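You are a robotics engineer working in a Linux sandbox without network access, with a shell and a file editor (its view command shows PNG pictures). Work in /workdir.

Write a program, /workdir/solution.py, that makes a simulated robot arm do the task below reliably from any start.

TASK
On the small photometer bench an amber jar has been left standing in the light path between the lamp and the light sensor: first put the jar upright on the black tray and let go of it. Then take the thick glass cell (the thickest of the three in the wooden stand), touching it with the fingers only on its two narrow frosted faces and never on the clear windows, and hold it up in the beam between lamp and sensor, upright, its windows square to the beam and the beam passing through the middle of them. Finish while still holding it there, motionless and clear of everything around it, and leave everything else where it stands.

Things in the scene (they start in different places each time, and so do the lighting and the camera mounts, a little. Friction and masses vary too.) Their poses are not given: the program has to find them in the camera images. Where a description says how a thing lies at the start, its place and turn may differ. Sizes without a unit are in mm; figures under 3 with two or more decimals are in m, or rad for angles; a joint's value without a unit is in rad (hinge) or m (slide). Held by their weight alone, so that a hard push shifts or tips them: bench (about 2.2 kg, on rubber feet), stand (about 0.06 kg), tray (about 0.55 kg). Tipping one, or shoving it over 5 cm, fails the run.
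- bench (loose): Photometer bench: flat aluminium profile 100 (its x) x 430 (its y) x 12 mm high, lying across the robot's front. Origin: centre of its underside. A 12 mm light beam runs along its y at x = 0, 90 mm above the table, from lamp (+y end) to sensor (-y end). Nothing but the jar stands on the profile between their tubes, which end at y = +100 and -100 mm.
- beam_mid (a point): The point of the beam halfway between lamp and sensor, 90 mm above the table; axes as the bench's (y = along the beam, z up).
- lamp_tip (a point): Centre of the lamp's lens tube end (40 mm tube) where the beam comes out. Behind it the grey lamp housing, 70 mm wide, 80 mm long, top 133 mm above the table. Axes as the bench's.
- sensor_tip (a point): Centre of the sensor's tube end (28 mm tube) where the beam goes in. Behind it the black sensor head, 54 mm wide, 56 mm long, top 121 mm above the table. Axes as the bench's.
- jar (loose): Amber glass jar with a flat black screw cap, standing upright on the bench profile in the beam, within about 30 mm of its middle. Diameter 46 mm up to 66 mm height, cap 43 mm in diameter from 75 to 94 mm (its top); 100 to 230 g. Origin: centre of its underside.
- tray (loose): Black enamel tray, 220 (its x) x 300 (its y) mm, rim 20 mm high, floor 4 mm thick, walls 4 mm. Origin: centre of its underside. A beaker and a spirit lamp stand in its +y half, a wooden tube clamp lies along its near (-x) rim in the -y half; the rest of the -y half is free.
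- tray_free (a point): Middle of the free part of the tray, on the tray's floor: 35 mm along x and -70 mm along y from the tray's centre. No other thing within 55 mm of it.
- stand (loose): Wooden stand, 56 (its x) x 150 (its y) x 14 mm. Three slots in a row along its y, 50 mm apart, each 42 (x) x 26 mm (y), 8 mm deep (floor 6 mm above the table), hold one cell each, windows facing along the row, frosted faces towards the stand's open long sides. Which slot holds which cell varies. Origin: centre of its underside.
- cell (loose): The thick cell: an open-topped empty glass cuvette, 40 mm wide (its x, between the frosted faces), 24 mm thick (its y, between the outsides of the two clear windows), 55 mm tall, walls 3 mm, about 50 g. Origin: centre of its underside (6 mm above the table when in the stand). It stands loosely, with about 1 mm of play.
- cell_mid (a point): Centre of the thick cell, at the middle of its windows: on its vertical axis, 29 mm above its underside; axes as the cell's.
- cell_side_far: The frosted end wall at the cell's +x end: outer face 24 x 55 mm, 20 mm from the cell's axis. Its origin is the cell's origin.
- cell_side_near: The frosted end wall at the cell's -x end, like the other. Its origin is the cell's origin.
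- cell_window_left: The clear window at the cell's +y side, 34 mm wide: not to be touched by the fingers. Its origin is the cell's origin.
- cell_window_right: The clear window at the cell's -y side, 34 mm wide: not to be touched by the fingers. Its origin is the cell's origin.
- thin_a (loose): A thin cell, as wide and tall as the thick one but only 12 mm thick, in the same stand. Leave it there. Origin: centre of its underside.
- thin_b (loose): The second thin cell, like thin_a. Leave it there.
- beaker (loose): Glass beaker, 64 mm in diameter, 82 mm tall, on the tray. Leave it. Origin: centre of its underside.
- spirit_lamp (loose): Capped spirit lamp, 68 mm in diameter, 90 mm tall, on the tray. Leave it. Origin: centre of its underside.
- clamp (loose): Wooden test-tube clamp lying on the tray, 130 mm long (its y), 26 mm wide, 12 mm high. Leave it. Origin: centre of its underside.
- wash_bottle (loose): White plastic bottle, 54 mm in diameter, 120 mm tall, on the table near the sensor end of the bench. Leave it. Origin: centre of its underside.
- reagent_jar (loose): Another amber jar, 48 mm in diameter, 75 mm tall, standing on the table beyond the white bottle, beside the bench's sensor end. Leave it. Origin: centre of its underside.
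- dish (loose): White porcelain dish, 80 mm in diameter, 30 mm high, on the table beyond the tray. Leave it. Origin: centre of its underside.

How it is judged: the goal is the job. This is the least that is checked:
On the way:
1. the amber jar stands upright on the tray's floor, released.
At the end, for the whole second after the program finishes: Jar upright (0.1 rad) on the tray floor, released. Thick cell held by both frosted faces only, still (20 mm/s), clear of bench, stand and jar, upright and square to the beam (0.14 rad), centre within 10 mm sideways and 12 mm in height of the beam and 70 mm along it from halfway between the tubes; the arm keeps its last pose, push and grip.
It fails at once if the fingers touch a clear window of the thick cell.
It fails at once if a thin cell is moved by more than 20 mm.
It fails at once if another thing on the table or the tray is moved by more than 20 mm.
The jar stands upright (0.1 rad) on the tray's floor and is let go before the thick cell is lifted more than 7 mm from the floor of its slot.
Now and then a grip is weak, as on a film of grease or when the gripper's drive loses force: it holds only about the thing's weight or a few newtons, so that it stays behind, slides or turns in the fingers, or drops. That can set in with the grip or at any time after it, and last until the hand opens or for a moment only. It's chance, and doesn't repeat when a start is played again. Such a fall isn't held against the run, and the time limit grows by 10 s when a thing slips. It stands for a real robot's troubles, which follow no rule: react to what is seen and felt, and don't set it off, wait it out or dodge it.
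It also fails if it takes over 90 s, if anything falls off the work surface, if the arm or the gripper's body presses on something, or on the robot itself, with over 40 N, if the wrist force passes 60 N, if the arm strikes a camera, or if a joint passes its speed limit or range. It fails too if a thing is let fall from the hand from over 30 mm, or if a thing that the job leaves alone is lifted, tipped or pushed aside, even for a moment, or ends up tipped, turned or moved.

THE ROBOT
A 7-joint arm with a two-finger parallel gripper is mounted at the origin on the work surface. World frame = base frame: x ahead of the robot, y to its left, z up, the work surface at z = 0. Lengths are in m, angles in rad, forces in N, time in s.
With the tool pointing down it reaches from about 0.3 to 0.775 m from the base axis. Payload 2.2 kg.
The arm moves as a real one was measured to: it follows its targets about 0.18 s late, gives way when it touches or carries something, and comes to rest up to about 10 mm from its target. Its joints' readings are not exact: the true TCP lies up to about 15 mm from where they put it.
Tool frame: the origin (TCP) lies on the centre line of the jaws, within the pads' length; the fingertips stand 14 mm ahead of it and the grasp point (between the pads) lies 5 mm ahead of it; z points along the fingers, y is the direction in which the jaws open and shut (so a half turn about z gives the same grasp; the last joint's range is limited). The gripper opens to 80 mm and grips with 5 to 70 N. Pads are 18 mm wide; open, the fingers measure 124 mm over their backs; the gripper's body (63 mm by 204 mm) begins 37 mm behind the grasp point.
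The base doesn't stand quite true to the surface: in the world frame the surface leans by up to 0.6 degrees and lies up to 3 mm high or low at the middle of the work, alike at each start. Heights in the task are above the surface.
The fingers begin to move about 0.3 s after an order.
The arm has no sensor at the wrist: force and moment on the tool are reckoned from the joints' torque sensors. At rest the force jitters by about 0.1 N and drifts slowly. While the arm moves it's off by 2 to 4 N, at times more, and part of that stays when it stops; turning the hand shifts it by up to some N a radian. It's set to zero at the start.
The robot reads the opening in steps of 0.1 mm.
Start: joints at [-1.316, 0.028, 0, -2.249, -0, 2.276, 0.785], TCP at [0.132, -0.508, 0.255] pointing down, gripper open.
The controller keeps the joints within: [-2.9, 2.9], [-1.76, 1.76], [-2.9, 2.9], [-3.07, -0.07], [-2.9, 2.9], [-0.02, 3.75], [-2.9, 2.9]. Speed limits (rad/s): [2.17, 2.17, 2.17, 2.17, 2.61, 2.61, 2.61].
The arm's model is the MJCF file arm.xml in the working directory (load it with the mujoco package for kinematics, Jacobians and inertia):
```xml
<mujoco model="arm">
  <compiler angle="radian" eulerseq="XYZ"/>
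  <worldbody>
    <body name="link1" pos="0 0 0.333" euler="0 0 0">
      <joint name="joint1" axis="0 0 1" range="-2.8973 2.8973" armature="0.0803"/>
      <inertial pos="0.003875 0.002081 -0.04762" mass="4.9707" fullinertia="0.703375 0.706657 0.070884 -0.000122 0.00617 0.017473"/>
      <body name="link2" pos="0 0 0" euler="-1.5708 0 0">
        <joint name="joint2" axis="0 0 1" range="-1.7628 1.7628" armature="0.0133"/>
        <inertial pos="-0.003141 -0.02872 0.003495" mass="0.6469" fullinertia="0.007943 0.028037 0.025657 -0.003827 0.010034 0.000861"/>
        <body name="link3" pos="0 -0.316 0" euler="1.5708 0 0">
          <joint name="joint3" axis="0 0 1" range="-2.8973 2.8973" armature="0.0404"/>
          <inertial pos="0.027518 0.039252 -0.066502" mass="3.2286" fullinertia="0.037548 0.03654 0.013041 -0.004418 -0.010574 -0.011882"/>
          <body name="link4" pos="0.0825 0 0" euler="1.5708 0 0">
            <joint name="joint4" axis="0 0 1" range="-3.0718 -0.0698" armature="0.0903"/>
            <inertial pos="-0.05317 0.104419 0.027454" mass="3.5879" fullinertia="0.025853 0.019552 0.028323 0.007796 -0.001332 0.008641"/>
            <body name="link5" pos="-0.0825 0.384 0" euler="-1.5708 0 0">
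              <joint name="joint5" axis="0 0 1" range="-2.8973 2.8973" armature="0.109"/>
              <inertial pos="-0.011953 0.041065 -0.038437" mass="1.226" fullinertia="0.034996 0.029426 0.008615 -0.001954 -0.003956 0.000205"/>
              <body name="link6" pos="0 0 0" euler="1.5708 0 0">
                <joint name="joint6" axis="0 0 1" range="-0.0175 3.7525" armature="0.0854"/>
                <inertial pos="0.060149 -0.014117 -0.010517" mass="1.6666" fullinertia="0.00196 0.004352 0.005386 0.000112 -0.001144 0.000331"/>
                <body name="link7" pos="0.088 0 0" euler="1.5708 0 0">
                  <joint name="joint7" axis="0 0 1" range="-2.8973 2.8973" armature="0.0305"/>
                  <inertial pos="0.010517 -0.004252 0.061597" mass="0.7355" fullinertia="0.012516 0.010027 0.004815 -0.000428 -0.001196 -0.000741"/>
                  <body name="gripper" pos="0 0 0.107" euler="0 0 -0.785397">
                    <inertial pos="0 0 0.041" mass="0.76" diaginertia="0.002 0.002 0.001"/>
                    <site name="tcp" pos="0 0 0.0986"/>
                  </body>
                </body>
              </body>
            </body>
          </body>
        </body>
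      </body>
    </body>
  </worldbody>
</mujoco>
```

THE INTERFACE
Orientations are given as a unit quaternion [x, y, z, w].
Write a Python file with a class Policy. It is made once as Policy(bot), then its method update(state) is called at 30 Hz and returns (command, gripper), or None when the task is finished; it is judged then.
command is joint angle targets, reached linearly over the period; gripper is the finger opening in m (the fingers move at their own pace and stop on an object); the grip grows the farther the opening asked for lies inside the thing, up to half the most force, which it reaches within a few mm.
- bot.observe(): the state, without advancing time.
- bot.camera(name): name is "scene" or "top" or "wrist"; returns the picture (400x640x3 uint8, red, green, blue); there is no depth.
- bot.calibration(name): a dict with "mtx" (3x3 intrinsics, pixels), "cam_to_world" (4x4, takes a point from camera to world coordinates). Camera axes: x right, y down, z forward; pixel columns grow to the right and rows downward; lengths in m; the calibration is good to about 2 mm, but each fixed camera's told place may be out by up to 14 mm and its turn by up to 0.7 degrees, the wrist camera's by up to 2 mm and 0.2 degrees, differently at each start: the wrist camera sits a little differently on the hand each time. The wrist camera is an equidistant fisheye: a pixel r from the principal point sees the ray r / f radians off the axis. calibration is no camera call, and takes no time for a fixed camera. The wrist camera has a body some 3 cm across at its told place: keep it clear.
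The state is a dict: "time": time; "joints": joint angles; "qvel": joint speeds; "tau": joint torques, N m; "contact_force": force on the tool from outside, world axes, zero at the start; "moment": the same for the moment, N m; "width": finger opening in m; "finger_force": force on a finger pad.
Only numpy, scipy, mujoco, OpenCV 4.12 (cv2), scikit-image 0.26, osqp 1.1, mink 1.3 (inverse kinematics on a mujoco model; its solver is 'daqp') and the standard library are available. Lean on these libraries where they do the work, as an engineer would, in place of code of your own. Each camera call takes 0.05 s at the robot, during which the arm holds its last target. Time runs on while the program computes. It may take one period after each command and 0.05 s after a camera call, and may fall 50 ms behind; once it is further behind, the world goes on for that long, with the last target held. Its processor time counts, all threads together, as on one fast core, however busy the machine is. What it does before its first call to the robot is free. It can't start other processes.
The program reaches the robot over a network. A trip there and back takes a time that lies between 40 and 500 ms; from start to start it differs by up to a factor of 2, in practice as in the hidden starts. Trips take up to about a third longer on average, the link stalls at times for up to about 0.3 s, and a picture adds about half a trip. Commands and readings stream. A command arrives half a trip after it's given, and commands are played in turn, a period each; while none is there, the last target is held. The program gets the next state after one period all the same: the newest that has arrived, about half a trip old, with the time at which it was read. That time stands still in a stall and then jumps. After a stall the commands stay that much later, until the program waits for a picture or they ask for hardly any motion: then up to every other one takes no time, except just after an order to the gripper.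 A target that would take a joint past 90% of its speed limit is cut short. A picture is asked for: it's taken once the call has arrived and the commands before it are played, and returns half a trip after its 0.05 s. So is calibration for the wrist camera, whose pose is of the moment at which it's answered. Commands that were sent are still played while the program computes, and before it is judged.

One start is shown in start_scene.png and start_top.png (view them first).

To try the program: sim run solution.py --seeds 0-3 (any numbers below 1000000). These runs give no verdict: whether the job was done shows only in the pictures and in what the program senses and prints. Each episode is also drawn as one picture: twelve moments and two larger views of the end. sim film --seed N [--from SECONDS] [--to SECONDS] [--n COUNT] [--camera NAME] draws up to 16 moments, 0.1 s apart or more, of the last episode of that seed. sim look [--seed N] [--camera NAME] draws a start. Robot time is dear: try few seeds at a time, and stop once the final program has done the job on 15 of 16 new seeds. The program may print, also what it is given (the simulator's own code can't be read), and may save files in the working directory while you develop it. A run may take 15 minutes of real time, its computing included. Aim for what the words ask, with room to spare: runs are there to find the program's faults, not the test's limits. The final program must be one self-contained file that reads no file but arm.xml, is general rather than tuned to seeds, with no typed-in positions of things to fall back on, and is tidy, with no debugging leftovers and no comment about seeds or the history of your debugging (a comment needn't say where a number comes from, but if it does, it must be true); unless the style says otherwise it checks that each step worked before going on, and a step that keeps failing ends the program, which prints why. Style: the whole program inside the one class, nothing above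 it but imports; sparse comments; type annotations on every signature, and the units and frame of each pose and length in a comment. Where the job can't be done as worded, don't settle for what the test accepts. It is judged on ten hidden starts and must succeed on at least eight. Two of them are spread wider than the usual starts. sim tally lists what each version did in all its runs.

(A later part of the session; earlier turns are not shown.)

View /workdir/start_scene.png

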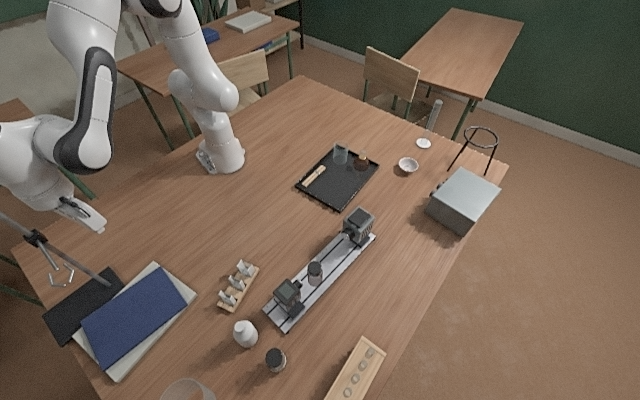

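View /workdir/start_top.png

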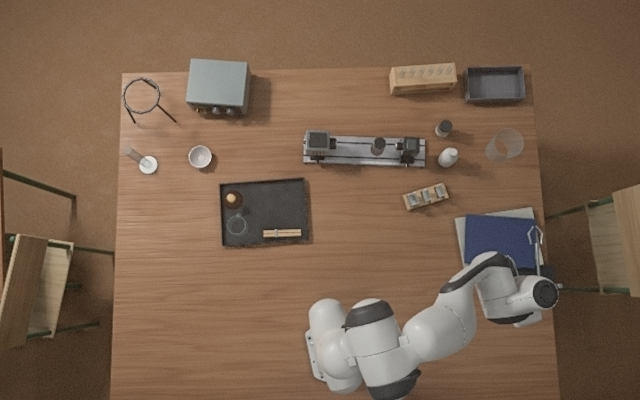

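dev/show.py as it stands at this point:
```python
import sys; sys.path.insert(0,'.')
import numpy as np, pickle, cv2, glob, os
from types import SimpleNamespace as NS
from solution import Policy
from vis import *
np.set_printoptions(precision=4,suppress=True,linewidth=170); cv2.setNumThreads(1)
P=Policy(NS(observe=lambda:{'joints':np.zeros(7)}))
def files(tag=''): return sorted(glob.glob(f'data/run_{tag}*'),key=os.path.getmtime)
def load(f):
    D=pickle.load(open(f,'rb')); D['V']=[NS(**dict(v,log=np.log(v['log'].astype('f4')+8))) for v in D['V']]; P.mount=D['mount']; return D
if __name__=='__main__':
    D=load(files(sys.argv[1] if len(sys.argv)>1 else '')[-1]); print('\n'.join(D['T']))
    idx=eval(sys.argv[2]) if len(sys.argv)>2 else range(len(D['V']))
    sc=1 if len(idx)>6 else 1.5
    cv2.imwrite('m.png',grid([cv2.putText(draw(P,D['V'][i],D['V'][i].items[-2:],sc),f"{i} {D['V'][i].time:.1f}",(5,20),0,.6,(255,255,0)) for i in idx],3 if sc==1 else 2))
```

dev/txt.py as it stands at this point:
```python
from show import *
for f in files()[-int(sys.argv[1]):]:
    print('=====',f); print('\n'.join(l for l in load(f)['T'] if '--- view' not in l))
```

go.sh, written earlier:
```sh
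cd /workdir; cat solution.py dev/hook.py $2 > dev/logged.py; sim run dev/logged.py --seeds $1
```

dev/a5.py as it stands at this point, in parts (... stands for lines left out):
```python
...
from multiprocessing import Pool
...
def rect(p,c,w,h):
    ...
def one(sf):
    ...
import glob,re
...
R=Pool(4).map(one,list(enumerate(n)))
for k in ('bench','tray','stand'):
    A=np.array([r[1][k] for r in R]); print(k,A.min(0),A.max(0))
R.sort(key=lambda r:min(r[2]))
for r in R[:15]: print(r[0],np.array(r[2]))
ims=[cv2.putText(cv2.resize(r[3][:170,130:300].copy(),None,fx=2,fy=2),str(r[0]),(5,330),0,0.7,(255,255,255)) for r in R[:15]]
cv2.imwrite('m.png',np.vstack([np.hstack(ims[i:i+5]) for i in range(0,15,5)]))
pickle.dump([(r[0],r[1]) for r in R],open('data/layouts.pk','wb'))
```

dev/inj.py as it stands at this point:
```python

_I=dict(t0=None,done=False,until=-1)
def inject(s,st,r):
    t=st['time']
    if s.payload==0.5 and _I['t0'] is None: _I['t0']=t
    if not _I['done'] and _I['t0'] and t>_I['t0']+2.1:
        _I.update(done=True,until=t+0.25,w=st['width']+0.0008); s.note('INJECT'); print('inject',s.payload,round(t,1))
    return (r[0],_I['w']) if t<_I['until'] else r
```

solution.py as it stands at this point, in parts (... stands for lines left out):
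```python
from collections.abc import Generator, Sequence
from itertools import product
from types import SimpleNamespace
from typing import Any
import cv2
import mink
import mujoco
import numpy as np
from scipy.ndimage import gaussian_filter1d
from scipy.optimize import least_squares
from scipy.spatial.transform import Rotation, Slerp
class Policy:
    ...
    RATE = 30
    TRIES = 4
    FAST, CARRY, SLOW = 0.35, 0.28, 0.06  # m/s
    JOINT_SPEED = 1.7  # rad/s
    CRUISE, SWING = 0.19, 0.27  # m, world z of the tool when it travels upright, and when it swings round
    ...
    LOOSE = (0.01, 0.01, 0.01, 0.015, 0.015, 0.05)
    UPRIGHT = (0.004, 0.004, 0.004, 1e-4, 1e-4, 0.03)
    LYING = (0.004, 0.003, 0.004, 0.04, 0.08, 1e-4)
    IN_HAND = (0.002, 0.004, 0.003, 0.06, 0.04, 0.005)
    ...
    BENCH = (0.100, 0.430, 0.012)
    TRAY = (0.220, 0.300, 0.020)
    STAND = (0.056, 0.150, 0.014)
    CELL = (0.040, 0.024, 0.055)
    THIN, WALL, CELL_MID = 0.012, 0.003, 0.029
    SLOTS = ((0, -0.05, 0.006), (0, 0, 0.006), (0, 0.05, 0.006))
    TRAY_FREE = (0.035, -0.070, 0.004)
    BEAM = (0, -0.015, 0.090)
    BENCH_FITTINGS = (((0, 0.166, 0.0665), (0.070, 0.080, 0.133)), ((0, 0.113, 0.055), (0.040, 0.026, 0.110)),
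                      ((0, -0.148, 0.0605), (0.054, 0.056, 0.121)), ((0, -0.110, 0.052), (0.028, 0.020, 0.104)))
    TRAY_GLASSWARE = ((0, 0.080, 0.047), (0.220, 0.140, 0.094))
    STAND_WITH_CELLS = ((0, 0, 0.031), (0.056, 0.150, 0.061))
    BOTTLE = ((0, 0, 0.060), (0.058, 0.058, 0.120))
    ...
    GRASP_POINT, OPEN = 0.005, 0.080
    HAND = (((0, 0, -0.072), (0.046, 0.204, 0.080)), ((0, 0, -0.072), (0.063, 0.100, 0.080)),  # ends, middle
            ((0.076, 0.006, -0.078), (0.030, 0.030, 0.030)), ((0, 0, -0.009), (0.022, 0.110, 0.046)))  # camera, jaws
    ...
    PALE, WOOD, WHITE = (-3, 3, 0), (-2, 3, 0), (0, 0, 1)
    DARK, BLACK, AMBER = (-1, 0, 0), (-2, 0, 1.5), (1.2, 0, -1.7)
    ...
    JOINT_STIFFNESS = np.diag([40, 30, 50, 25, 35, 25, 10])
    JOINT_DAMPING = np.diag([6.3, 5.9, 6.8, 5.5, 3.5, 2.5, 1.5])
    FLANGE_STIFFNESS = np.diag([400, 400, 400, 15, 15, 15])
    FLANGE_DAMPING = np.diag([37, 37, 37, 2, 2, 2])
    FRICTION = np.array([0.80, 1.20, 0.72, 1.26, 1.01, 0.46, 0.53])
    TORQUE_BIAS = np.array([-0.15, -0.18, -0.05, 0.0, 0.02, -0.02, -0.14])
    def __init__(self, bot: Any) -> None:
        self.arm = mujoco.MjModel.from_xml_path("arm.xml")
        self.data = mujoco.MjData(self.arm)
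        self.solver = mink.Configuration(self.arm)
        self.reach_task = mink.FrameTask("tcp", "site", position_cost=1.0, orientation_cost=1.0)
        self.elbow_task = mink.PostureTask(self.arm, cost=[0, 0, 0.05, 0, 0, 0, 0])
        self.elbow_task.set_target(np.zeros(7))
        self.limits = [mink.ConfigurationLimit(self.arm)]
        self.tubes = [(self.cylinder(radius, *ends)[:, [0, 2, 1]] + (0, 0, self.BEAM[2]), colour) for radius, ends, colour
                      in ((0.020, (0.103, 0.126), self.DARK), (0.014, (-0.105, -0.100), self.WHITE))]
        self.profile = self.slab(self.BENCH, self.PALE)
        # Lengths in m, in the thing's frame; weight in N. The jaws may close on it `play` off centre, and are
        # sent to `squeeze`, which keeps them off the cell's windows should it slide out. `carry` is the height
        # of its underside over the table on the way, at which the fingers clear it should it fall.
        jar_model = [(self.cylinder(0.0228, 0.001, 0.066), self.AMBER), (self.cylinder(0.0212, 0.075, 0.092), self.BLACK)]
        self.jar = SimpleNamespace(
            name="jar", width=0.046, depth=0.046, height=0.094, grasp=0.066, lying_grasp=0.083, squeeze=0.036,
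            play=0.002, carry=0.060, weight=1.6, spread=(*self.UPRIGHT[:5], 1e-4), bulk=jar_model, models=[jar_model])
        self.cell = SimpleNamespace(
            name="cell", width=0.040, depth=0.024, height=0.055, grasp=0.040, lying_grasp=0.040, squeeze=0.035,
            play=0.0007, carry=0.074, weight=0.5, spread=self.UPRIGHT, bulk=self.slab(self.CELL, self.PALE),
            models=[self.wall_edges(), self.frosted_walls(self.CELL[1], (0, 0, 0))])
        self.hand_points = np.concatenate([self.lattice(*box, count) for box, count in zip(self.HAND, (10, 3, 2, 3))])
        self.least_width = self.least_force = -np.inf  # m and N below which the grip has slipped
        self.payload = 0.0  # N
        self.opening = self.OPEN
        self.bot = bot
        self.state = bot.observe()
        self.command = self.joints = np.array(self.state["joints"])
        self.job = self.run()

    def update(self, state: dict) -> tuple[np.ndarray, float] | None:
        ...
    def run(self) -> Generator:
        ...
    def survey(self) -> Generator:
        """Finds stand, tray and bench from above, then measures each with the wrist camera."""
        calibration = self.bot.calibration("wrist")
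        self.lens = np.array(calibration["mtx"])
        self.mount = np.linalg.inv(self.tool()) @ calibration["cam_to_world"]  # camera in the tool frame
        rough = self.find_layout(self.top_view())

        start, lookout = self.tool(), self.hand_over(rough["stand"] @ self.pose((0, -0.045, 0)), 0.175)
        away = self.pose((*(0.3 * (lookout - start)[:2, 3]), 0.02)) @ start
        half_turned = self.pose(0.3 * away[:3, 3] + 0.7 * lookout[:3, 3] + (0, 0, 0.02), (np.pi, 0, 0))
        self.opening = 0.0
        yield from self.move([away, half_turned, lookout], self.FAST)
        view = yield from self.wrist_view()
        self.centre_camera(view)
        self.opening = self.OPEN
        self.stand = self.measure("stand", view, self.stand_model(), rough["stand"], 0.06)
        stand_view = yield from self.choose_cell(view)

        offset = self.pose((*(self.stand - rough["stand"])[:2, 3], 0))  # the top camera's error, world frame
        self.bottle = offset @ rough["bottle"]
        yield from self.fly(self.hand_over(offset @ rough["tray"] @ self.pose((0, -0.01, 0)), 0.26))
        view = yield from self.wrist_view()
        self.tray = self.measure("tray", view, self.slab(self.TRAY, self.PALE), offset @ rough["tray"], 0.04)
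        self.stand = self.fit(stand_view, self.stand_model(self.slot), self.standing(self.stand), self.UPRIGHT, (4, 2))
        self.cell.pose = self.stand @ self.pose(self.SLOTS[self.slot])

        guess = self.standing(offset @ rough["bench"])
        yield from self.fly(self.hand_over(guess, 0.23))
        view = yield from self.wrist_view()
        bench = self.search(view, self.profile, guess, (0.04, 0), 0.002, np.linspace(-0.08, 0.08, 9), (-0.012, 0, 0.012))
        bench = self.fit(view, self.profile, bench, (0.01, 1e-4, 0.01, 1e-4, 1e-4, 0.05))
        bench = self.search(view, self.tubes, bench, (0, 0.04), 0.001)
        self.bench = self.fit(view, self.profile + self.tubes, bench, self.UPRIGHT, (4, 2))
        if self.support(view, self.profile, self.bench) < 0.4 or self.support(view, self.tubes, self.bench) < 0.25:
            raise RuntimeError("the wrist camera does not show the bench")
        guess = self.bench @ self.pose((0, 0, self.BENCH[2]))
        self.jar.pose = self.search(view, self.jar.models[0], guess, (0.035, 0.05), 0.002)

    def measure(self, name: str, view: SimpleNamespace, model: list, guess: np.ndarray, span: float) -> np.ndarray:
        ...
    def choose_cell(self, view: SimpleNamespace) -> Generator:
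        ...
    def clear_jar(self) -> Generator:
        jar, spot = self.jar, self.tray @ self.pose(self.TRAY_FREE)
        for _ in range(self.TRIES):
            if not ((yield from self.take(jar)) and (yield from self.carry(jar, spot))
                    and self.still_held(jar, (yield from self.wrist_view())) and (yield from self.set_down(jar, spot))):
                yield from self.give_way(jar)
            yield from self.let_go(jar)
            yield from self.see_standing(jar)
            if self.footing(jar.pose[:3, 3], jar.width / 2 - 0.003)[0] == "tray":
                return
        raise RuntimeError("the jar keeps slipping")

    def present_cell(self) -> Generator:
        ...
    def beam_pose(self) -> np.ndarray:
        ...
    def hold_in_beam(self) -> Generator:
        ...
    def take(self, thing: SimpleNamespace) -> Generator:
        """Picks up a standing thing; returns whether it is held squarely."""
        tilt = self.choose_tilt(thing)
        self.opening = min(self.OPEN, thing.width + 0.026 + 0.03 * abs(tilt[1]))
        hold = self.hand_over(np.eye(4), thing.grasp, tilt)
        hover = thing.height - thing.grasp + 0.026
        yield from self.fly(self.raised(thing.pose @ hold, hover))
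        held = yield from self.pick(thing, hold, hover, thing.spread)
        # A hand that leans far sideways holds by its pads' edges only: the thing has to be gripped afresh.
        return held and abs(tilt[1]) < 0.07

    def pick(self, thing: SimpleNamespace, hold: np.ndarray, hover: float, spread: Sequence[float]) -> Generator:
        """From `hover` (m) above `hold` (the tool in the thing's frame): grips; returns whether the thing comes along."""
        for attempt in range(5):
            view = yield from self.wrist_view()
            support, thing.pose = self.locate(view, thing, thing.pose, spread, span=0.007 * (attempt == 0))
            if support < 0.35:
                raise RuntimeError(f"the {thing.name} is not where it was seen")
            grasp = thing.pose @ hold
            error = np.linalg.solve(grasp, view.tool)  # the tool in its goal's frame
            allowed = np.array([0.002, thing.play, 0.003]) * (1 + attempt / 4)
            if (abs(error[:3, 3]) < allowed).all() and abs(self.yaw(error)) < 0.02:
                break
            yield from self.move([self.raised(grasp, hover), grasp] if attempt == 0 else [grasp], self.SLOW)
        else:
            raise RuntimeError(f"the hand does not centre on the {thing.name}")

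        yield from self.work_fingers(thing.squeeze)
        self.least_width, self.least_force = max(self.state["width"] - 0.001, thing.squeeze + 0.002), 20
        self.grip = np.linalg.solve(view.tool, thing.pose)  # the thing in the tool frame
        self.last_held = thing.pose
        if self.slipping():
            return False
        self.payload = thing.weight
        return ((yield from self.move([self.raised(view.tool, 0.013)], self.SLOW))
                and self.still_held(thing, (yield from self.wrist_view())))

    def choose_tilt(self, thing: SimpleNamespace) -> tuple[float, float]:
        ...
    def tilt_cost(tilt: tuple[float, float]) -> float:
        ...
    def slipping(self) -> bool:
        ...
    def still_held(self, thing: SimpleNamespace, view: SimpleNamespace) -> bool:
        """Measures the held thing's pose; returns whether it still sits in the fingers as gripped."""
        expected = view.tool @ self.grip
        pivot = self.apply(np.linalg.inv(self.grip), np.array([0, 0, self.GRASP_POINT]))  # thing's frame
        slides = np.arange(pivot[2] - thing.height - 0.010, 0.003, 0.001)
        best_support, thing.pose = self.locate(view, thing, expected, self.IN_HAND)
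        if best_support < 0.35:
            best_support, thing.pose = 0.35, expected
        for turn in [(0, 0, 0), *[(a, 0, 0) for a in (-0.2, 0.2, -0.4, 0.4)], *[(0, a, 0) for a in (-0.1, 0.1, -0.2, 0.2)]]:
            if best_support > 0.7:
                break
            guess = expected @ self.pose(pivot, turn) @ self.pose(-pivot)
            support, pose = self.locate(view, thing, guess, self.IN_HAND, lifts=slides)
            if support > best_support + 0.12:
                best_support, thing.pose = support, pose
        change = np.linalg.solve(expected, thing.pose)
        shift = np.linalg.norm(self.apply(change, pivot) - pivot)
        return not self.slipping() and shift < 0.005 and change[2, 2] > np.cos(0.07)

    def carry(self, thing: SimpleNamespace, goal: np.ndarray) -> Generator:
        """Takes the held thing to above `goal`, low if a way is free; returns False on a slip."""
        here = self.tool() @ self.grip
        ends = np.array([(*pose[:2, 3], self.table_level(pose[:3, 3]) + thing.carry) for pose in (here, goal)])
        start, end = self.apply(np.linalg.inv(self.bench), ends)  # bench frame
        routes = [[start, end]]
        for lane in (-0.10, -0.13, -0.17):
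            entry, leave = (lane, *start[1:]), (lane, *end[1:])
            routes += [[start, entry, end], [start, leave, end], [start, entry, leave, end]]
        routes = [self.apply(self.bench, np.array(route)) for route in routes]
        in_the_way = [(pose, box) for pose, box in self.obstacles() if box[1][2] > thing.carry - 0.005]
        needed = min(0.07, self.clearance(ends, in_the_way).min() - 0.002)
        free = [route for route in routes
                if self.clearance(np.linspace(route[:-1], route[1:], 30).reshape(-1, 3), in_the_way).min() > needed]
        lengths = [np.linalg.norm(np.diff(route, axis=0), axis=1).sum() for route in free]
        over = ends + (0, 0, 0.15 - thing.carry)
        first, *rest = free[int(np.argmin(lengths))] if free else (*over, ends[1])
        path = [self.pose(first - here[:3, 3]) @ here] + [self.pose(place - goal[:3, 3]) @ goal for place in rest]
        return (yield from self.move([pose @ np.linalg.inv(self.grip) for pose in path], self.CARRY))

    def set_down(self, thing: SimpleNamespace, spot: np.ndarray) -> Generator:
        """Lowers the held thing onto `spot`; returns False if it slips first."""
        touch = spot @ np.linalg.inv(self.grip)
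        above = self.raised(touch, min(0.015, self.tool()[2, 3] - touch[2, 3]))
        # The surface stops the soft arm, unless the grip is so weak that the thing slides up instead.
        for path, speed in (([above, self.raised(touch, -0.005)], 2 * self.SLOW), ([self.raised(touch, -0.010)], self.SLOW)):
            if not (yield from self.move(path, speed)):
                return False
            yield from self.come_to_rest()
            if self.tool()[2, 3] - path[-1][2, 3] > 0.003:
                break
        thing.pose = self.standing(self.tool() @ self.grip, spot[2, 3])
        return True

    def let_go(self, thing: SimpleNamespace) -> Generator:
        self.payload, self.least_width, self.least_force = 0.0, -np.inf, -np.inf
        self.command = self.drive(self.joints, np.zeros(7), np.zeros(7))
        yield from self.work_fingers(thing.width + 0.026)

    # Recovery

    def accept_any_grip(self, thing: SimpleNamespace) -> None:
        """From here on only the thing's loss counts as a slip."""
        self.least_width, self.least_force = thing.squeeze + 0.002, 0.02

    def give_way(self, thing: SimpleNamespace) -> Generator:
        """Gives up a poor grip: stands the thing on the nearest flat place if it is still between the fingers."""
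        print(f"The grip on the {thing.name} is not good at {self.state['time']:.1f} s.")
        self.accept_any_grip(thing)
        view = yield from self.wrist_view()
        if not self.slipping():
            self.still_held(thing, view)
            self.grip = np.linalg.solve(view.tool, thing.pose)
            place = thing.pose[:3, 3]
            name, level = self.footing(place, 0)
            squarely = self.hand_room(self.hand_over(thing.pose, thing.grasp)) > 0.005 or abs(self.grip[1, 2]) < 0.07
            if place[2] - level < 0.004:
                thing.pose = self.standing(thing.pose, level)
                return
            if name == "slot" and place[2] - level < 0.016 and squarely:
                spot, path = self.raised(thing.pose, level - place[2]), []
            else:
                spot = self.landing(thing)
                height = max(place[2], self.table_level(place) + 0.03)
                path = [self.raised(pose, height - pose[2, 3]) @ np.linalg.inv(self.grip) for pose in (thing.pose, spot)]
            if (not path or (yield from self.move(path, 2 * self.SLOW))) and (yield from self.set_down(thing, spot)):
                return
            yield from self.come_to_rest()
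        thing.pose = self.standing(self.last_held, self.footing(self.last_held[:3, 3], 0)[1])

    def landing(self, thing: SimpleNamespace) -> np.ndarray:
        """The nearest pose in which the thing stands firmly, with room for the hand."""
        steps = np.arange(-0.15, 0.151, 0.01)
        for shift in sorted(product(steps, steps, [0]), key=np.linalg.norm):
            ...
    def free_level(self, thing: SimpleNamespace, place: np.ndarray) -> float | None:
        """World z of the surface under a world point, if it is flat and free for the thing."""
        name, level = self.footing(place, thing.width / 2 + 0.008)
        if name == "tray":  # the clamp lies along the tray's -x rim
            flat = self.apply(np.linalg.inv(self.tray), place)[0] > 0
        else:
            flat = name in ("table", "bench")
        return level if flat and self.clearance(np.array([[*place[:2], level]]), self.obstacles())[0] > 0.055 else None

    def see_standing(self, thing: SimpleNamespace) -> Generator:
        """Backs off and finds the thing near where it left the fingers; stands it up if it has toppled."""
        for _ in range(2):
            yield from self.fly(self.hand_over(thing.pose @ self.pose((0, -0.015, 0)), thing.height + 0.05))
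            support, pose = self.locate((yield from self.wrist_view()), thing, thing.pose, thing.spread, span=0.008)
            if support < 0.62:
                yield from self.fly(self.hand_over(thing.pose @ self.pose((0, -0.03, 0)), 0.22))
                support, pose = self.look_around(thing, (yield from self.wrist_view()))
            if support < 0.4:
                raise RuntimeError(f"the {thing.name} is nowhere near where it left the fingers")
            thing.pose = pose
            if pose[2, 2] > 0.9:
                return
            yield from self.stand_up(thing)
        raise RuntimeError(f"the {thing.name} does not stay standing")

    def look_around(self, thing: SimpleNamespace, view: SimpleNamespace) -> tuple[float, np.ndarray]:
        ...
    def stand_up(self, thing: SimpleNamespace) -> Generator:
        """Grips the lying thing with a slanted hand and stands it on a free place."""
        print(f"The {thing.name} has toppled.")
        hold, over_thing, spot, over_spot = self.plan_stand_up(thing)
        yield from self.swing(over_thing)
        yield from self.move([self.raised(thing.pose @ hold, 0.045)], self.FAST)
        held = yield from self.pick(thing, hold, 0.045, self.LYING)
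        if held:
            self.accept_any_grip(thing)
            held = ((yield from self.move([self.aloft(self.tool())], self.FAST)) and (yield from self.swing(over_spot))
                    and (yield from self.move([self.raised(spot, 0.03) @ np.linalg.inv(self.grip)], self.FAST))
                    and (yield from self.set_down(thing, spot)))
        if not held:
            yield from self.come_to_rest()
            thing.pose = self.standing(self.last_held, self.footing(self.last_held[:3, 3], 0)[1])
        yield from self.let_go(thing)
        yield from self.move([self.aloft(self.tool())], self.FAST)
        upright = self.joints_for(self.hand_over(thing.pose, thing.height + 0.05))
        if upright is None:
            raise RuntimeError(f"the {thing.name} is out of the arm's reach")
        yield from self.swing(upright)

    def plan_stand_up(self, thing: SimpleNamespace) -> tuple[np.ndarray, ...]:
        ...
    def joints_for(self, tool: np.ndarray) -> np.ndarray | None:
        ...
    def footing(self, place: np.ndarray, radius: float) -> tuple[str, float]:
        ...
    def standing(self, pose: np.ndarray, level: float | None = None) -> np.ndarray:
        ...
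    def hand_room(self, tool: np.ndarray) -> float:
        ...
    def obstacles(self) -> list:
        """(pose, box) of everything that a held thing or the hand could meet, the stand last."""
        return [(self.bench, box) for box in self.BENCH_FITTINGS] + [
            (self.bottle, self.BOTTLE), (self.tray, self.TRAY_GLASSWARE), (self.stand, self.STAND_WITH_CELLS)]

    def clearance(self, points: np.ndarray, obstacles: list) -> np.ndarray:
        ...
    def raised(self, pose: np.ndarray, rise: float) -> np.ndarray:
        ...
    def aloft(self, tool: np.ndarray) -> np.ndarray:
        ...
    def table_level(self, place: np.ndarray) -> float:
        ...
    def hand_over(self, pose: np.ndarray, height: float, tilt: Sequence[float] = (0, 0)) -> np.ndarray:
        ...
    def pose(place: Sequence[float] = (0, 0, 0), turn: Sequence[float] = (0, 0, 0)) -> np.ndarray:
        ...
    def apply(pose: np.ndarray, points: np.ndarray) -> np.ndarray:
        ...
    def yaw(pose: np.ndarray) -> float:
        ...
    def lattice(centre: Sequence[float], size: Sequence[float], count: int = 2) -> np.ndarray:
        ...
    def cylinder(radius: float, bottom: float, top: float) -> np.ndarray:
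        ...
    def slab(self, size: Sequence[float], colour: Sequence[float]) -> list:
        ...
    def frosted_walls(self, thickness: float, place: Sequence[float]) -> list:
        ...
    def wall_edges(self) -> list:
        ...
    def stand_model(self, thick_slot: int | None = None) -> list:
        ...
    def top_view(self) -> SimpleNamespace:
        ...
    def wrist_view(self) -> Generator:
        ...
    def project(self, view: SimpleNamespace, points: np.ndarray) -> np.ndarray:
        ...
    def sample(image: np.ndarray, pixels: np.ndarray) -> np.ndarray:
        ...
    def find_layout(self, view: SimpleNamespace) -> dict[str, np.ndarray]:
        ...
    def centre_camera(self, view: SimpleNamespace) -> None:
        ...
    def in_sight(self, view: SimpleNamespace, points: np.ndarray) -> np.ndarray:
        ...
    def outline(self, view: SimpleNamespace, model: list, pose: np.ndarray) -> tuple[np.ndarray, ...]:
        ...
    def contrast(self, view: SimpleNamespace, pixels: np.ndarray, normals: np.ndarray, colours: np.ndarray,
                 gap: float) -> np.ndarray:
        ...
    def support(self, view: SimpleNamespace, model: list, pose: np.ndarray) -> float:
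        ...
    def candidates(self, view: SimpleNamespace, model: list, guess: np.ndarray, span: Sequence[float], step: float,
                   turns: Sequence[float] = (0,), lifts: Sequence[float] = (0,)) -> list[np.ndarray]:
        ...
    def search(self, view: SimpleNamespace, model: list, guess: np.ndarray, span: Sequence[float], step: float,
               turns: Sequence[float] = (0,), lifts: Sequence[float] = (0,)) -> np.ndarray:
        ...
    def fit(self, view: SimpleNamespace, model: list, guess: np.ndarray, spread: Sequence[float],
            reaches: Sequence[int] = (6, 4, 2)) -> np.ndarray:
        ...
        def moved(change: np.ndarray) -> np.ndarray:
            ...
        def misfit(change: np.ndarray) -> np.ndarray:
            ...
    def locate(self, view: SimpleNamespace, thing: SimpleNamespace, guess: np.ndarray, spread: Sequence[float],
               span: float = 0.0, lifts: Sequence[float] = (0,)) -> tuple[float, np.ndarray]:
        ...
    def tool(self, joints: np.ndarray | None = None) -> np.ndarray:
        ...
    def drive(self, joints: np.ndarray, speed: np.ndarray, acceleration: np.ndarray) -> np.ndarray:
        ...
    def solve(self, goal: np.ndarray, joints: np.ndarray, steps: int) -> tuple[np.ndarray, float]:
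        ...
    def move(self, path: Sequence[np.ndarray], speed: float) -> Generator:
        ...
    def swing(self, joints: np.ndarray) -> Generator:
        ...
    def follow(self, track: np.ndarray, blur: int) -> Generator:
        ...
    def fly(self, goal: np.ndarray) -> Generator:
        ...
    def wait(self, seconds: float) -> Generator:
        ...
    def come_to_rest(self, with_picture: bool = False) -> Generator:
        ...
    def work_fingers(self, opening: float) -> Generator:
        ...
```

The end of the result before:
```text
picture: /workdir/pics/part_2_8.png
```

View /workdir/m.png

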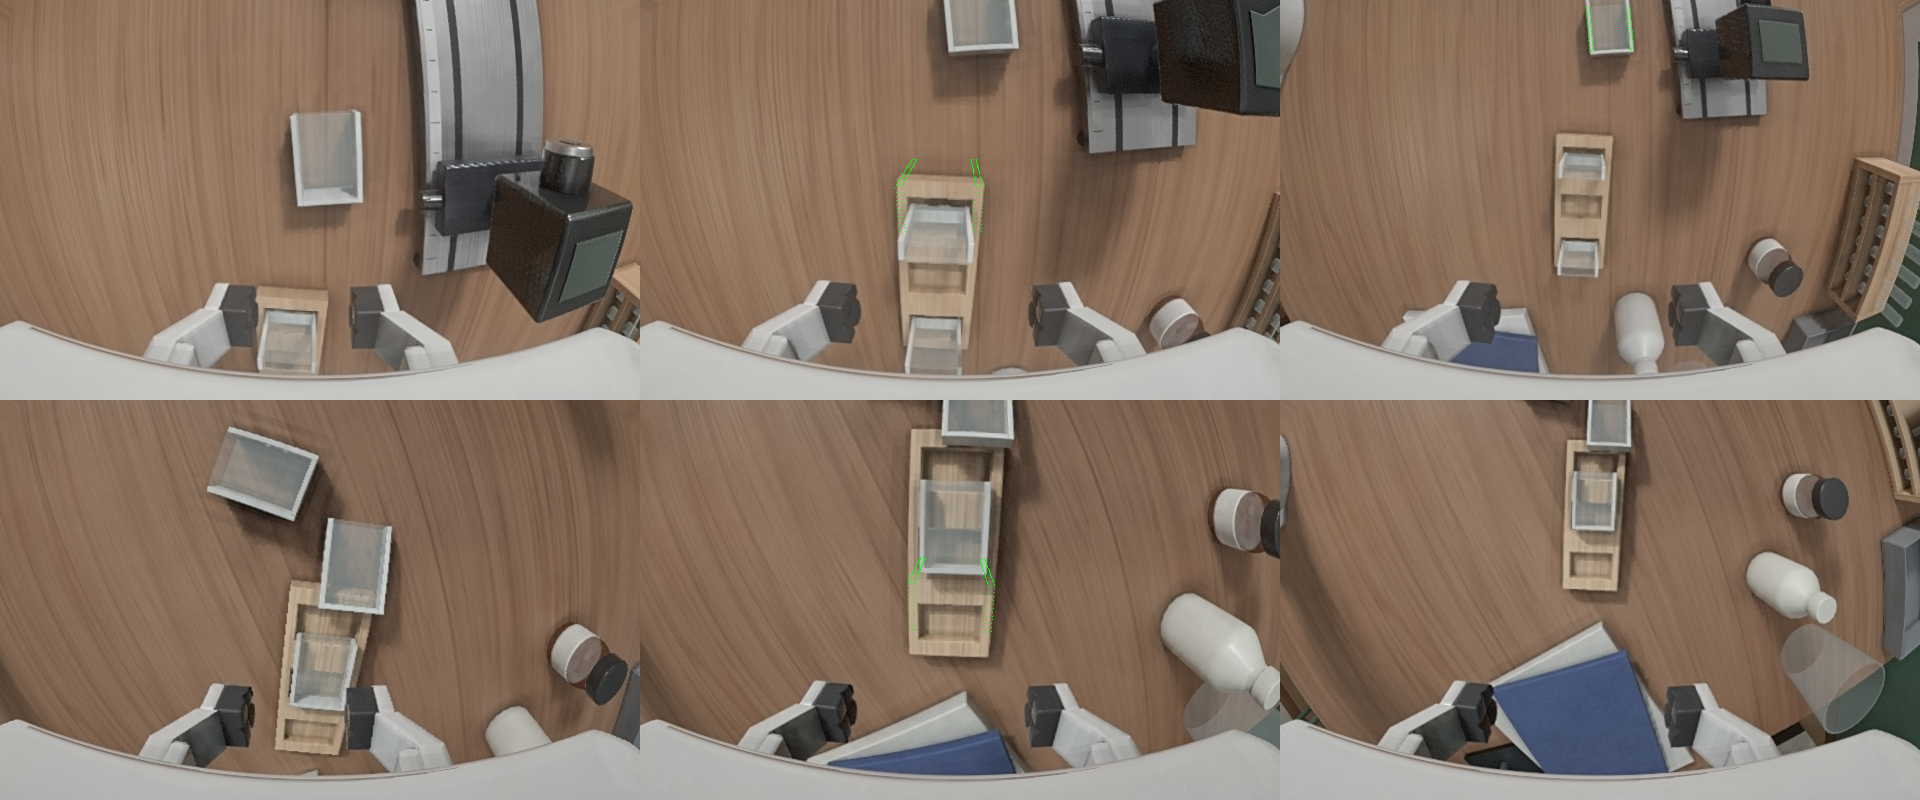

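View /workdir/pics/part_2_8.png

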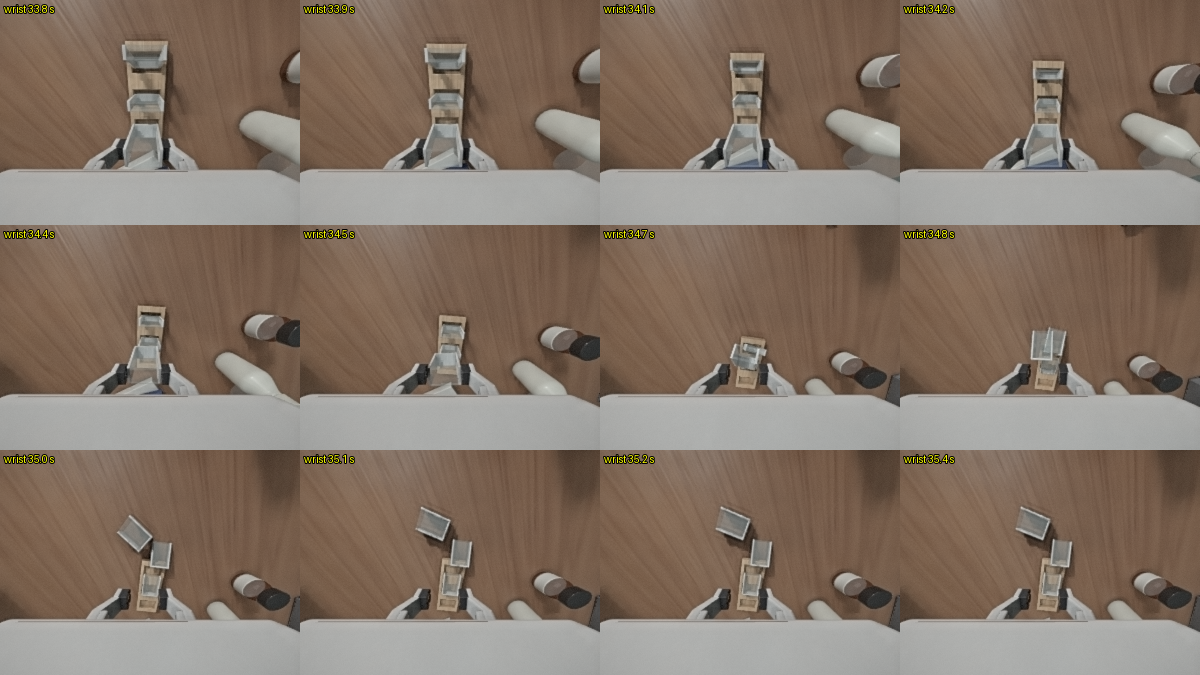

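```bash
cd /workdir; cat > dev/e5.py <<'E'
exec(open('dev/ed.py').read())
between('    def carry(','    def set_down(','''    def carry(self, thing: SimpleNamespace, goal: np.ndarray) -> Generator:
        """Takes the held thing to above `goal`; returns False on a slip."""
        here = self.tool() @ self.grip
        route = self.choose_route(here, goal)
        height = 0.15 if route is None else thing.carry
        if route is None:
            route = np.array([here[:3, 3], goal[:3, 3]])
        first, *rest = [np.r_[place[:2], self.table_level(place) + height] for place in route]
        path = [self.pose(first - here[:3, 3]) @ here] + [self.pose(place - goal[:3, 3]) @ goal for place in rest]
        path.append(self.raised(path[-1], thing.carry - height))
        return (yield from self.move([pose @ np.linalg.inv(self.grip) for pose in path], self.CARRY))

    def choose_route(self, here: np.ndarray, goal: np.ndarray) -> np.ndarray | None:
        """World waypoints of the best low way between two poses, which passes over nothing that a fall could upset."""
        openings = [[here[:3, 3]]]
        if self.footing(here[:3, 3], 0)[0] == "slot":
            openings = []
            for side in (-0.068, 0.068):  # out of the row sideways, and on past its end if need be; stand's frame
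                out, past = self.apply(self.stand, np.array([(side, self.SLOTS[self.slot][1], 0), (side, 0.115, 0)]))
                hand = self.pose((*(out - here[:3, 3])[:2], 0)) @ self.tool()
                if self.hand_room(hand) > 0.02 and np.hypot(*out[:2]) > 0.3:
                    openings += [[out], [out, past]]
        best, least_cost = None, np.inf
        for opening in openings:
            start, end = self.apply(np.linalg.inv(self.bench), np.array([opening[-1], goal[:3, 3]]))  # bench frame
            tails = [[end]]
            for lane in (-0.10, -0.13, -0.17):
                entry, leave = (lane, *start[1:]), (lane, *end[1:])
                tails += [[entry, end], [leave, end], [entry, leave, end]]
            for tail in tails:
                route = np.r_[opening, self.apply(self.bench, np.array(tail))]
                route[:, 2] = self.bench[2, 3] + 0.03
                points = np.linspace(route[:-1], route[1:], 25)
                *tall, stand = self.obstacles()
                room = self.clearance(points, tall)
                if (room.min() < min(0.07, room[0, 0] - 0.002, room[-1, -1] - 0.002)
                        or self.clearance(points, [stand]).min() < 0.03):
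                    continue
                # Close to tall things a fallen thing could upset them, or lie out of the hand's reach.
                cost = np.linalg.norm(np.diff(route, axis=0), axis=1) @ (1 + 2 * (room < 0.12).mean(0))
                if cost < least_cost:
                    best, least_cost = route, cost
        return best

''')
rep('''        return [(self.bench, box) for box in self.BENCH_FITTINGS] + [
''','''        return [(self.bench, box) for box in self.BENCH_FITTINGS] + self.put_away + [
''')
rep('''== "tray":
                return
''','''== "tray":
                self.put_away = [(jar.pose, ((0, 0, jar.height / 2), (jar.width, jar.depth, jar.height)))]
                return
''')
rep('''        self.payload = 0.0  # N
''','''        self.put_away: list = []  # (pose, box) of the jar once it is on the tray
        self.payload = 0.0  # N
''')
rep('''            yield from self.come_to_rest()
        thing.pose = self.standing(self.last_held, self.footing(self.last_held[:3, 3], 0)[1])
''','''            yield from self.come_to_rest()
        thing.pose = self.fallen_pose()

    def fallen_pose(self) -> np.ndarray:
        """Where to look for a lost thing: between where it was last felt and where the hand has stopped."""
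        place = (self.last_held + self.tool() @ self.grip)[:3, 3] / 2
        return self.standing(self.pose(place - self.last_held[:3, 3]) @ self.last_held, self.footing(place, 0)[1])
''')
rep('''            thing.pose = self.standing(self.last_held, self.footing(self.last_held[:3, 3], 0)[1])
''','''            thing.pose = self.fallen_pose()
''')
between('            support, pose = self.locate((yield','            thing.pose = pose\n            if pose[2, 2]','''            view = yield from self.wrist_view()
            _, pose = self.locate(view, thing, thing.pose, thing.spread, span=0.008)
            if self.support(view, thing.models[0], pose) < 0.55:
                yield from self.fly(self.hand_over(self.pose(thing.pose[:3, 3], (0, 0, self.yaw(self.bench))), 0.24))
                support, pose = self.look_around(thing, (yield from self.wrist_view()))
                if support < 0.48:
                    raise RuntimeError(f"the {thing.name} is nowhere near where it left the fingers")
''')
rep('''            squarely = self.hand_room(self.hand_over(thing.pose, thing.grasp)) > 0.005 or abs(self.grip[1, 2]) < 0.07
''','')
rep('place[2] - level < 0.016 and squarely:','place[2] - level < 0.016 and not self.edge_grip:')
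rep('''        held = yield from self.pick(thing, hold, hover, thing.spread)
        # A hand that leans far sideways holds by its pads' edges only: the thing has to be gripped afresh.
        return held and abs(tilt[1]) < 0.07
''','''        held = yield from self.pick(thing, hold, hover, thing.spread)
        # A hand that leans far sideways holds by its pads' edges only: the thing has to be gripped afresh.
        self.edge_grip = abs(tilt[1]) > 0.07
        return held and not self.edge_grip
''')
save()
E
python dev/e5.py; cat > dev/a13.py <<'E'
from show import *
import time
L=pickle.load(open('data/layouts.pk','rb')); L.sort(key=lambda x:x[0]); ims=[]; none=0; T=[]
for sd,o in L:
    P.bench,P.stand,P.tray=[P.pose((*o[k][1:3],0),(0,0,o[k][3])) for k in ('bench','stand','tray')]; P.bottle=P.pose((.61,-.42,0)); P.put_away=[]; P.slot=sd%3
    spot=P.tray@P.pose(P.TRAY_FREE); t=time.time()
    r1=P.choose_route(P.bench@P.pose((0,.03*(-1)**sd,.02)),spot); P.put_away=[(spot,((0,0,.047),(.046,.046,.094)))]
    c=P.stand@P.pose(P.SLOTS[P.slot])@P.pose((0,0,.013)); P.tool=lambda:P.hand_over(c,.04)
    r2=P.choose_route(c,P.beam_pose()); T.append(time.time()-t)
    im=np.full((200,330,3),255,'u1'); px=lambda p:np.round(np.c_[(.65-p[:,1])*300,(.8-p[:,0])*300]).astype('i4')
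    for pose,box in P.obstacles()+[(P.bench,((0,0,0),P.BENCH)),(P.tray,((0,0,0),P.TRAY))]: cv2.polylines(im,[cv2.convexHull(px(P.apply(pose,P.lattice(*box))))],True,(0,0,0))
    for r,cc in ((r1,(0,0,255)),(r2,(255,0,0))):
        if r is None: none+=1; print('none',sd,cc)
        else: cv2.polylines(im,[px(r)],False,cc,2)
    ims.append(cv2.putText(im,str(sd),(3,15),0,.5,0))
print(none,max(T)); cv2.imwrite('m.png',grid(ims[:36]+[ims[i] for i in (53,78,79,109,110,127)],6))
E
python dev/a13.py
```

View /workdir/m.png

```text
none 5 (255, 0, 0)
none 42 (255, 0, 0)
none 43 (0, 0, 255)
none 72 (0, 0, 255)
none 79 (255, 0, 0)
none 84 (0, 0, 255)
none 84 (255, 0, 0)
none 120 (0, 0, 255)
8 0.01055765151977539
```

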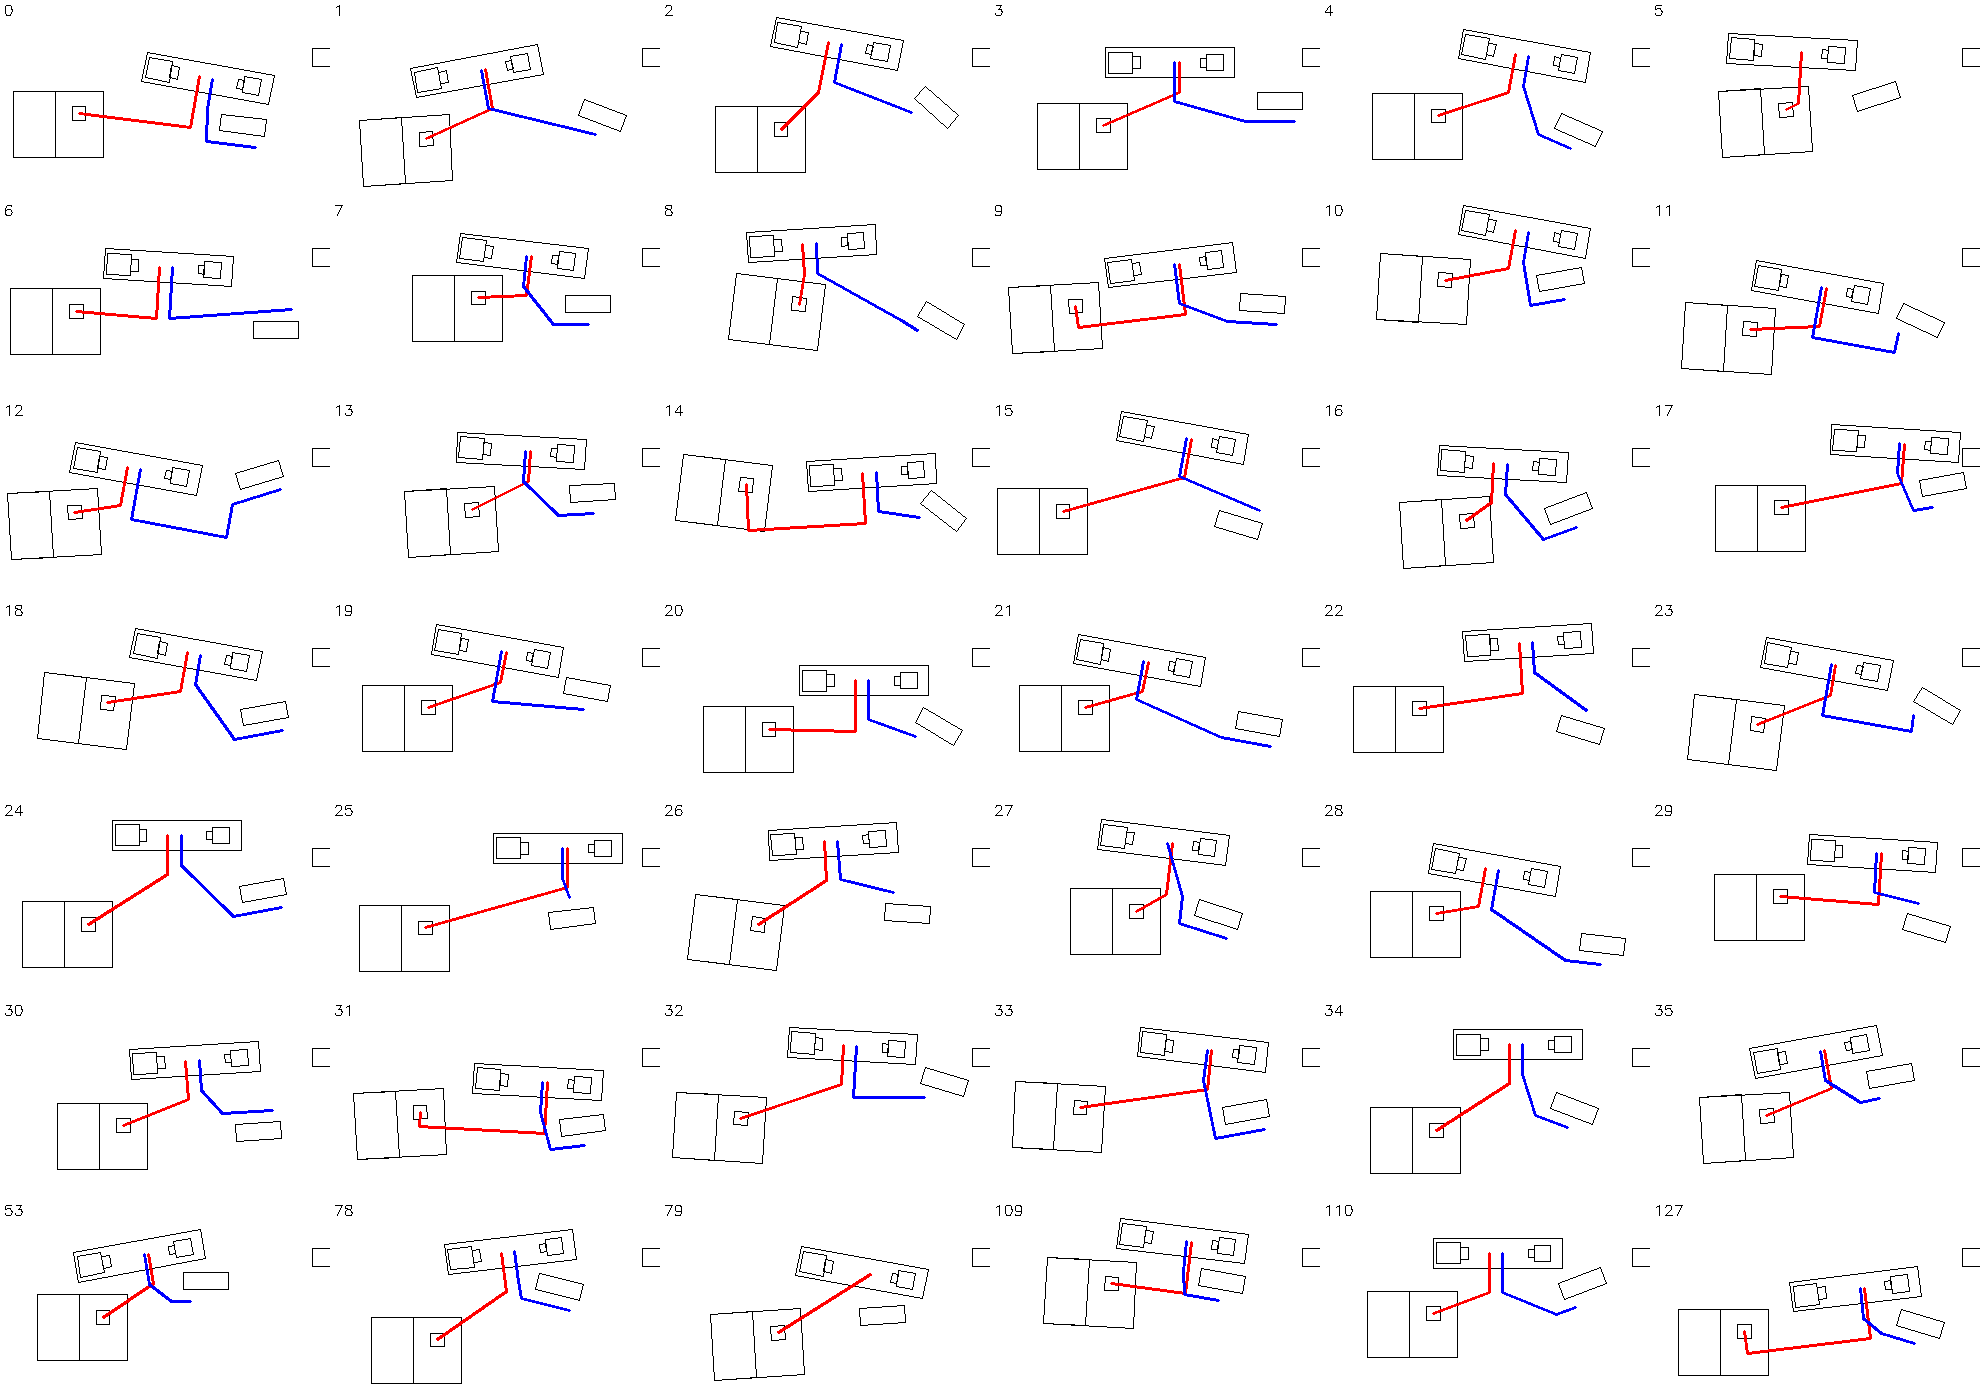

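```bash
cd /workdir; cat > dev/e6.py <<'E'
exec(open('dev/ed.py').read())
rep('self.choose_route(here, goal)','self.choose_route(thing, here, goal)')
rep('def choose_route(self, here','def choose_route(self, thing: SimpleNamespace, here')
rep('''                        or self.clearance(points, [stand]).min() < 0.03):''','''                        or self.clearance(points, [stand]).min() < (0.03 if thing is self.cell else 0.045)
                        or np.linalg.norm(points[..., :2], axis=-1).min() < 0.29):''')
rep(' > 0.02 and np.hypot(*out[:2]) > 0.3:',' > 0.02:')
rep('self.raised(view.tool, 0.013)','self.raised(view.tool, 0.016)')
rep('place[2] - level < 0.016 and','place[2] - level < 0.02 and')
rep('shift < 0.005 and','shift < 0.004 and')
save()
E
python dev/e6.py; sed -i 's/until=t+0.25/until=t+0.35/; s/+0.0008/+0.0012/' dev/mk.sh; . dev/mk.sh; mk 1.6 2.2; sh dev/go.sh 11 dev/inj.py; mk 0.5 2.3; sh dev/go.sh 8 dev/inj.py; sh dev/go.sh 1 dev/inj.py; python dev/txt.py 3 | awk '/=====/{print;p=0} /INJECT/{p=1} p' | cut -c1-110
```

```text
seed 11: ran (27.62 s, 1.31 s of it while the program computed)
  peaks (forces smoothed over 0.04 s; joint_speed as a share of its limit): {'wrist_N': 3.78, 'joint_speed': 0.47}
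  printed:
    inject 1.6 18.7
    The grip on the jar is not good at 19.5 s.
    The jar has toppled.
    Stopped at 25.3 s: the hand cannot get at the toppled jar
    saved 395_259
seed 11 drawn, picture: /workdir/pics/film_26_11.png
1 run
seed 8: ran (45.95 s, 1.33 s of it while the program computed)
  peaks (forces smoothed over 0.04 s; joint_speed as a share of its limit): {'wrist_N': 9.79, 'joint_speed': 0.48}
  printed:
    inject 0.5 34.2
    The grip on the cell is not good at 34.9 s.
    Stopped at 43.9 s: the cell is not where it was seen
    saved 425_334
seed 8 drawn, picture: /workdir/pics/film_27_8.png
1 run
seed 1: ran (42.46 s, 1.03 s of it while the program computed)
  peaks (forces smoothed over 0.04 s; joint_speed as a share of its limit): {'wrist_N': 8.11, 'joint_speed': 0.47}
  printed:
    inject 0.5 33.8
    The grip on the cell is not good at 34.5 s.
    The cell has toppled.
    Stopped at 40.1 s: the hand cannot get at the toppled cell
    saved 420_254
seed 1 drawn, picture: /workdir/pics/film_28_1.png
1 run
===== data/run_395_259_19560.pk
 18.7 INJECT
 20.5 rest err(tool) [ 4.3  4.7 -1.4 -3.6  1.3 12.9] F [ 0.8  4.4 -0.5] w 36.0 0.0
 23.7 rest err(tool) [-0.7  0.7  0.6 -0.  -0.5  0.7] F [0.7 3.4 0.9] w 72.0 0.0
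 23.7    locate jar 0.037 [ 419.9  135.4    4.8   -2.6   -8.6 -113.5]
 23.7    support 2 0.037 [ 419.9  135.4    4.8   -2.6   -8.6 -113.5]
 25.7 rest err(tool) [-0.3  1.1  0.5  0.3 -1.1  0.5] F [ 0.7 -1.2  0.6] w 72.0 0.0
 25.7    locate jar 0.054 [ 281.2   25.7    2.4   -2.6   -8.6 -113.5]
 25.7    locate jar 0.801 [  350.4   108.     24.   1623.2    -3.  -1581.6]
 25.7    locate jar 0.8 [  350.4   108.1    24.1  1624.     -3.  -1580.5]
 25.7    locate jar 0.635 [ 276.2  109.7   22.9 1559.9    3.2 1546.2]
===== data/run_425_334_19600.pk
 34.2 INJECT
 36.0 rest err(tool) [ 2.3 -0.2 -3.1 -2.9 -0.6  4.7] F [ 8.5  6.9 -0.2] w 35.0 0.0
 38.9 rest err(tool) [ 1.1 -0.6 -0.4  0.1  0.2 -0.5] F [8.6 6.1 1. ] w 66.0 0.0
 38.9    locate cell 0.593 [ 418.3 -350.9   22.8  -16.4  -17.7 -480.9]
 38.9    support 4 0.429 [ 418.3 -350.9   22.8  -16.4  -17.7 -480.9]
 41.5 rest err(tool) [ 1.   0.2 -0.3  0.   1.2 -0.5] F [ 4.9  8.6 -0.8] w 66.0 0.0
 41.5    locate cell 0.763 [ 372.1 -400.9   10.8  -18.7  -15.2 -336.8]
 41.5 lean cell [0. 0.]
 44.4 rest err(tool) [ 1.2 -0.5 -0.5  0.4  0.4 -0.4] F [8.  8.1 1.5] w 66.0 0.0
 44.4    locate cell 0.316 [ 372.3 -397.6    7.4  -18.5  -15.5 -352.4]
===== data/run_420_254_19638.pk
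 33.8 INJECT
 35.3 rest err(tool) [ 2.2  0.2 -2.9 -3.4 -0.8  4.1] F [-2.5 10.5  1.4] w 35.0 0.0
 38.1 rest err(tool) [ 0.8 -0.4 -0.3 -0.  -0.  -0.3] F [-2.2  9.2  0.7] w 66.0 0.0
 38.1    locate cell 0.256 [ 443.3 -262.2   23.1   -3.6  -10.3 -332.3]
 38.1    support 4 0.256 [ 443.3 -262.2   23.1   -3.6  -10.3 -332.3]
 40.7 rest err(tool) [ 0.8 -0.1 -0.8  0.2  0.1 -0.6] F [-6.3  7.8  0.2] w 66.0 0.0
 40.7    locate cell 0.833 [ 432.2 -286.4   37.2 1564.8   -9.8 -368.7]
 40.7    locate cell 0.822 [ 432.4 -286.6   36.4 1567.4  -10.1 -371.9]
```

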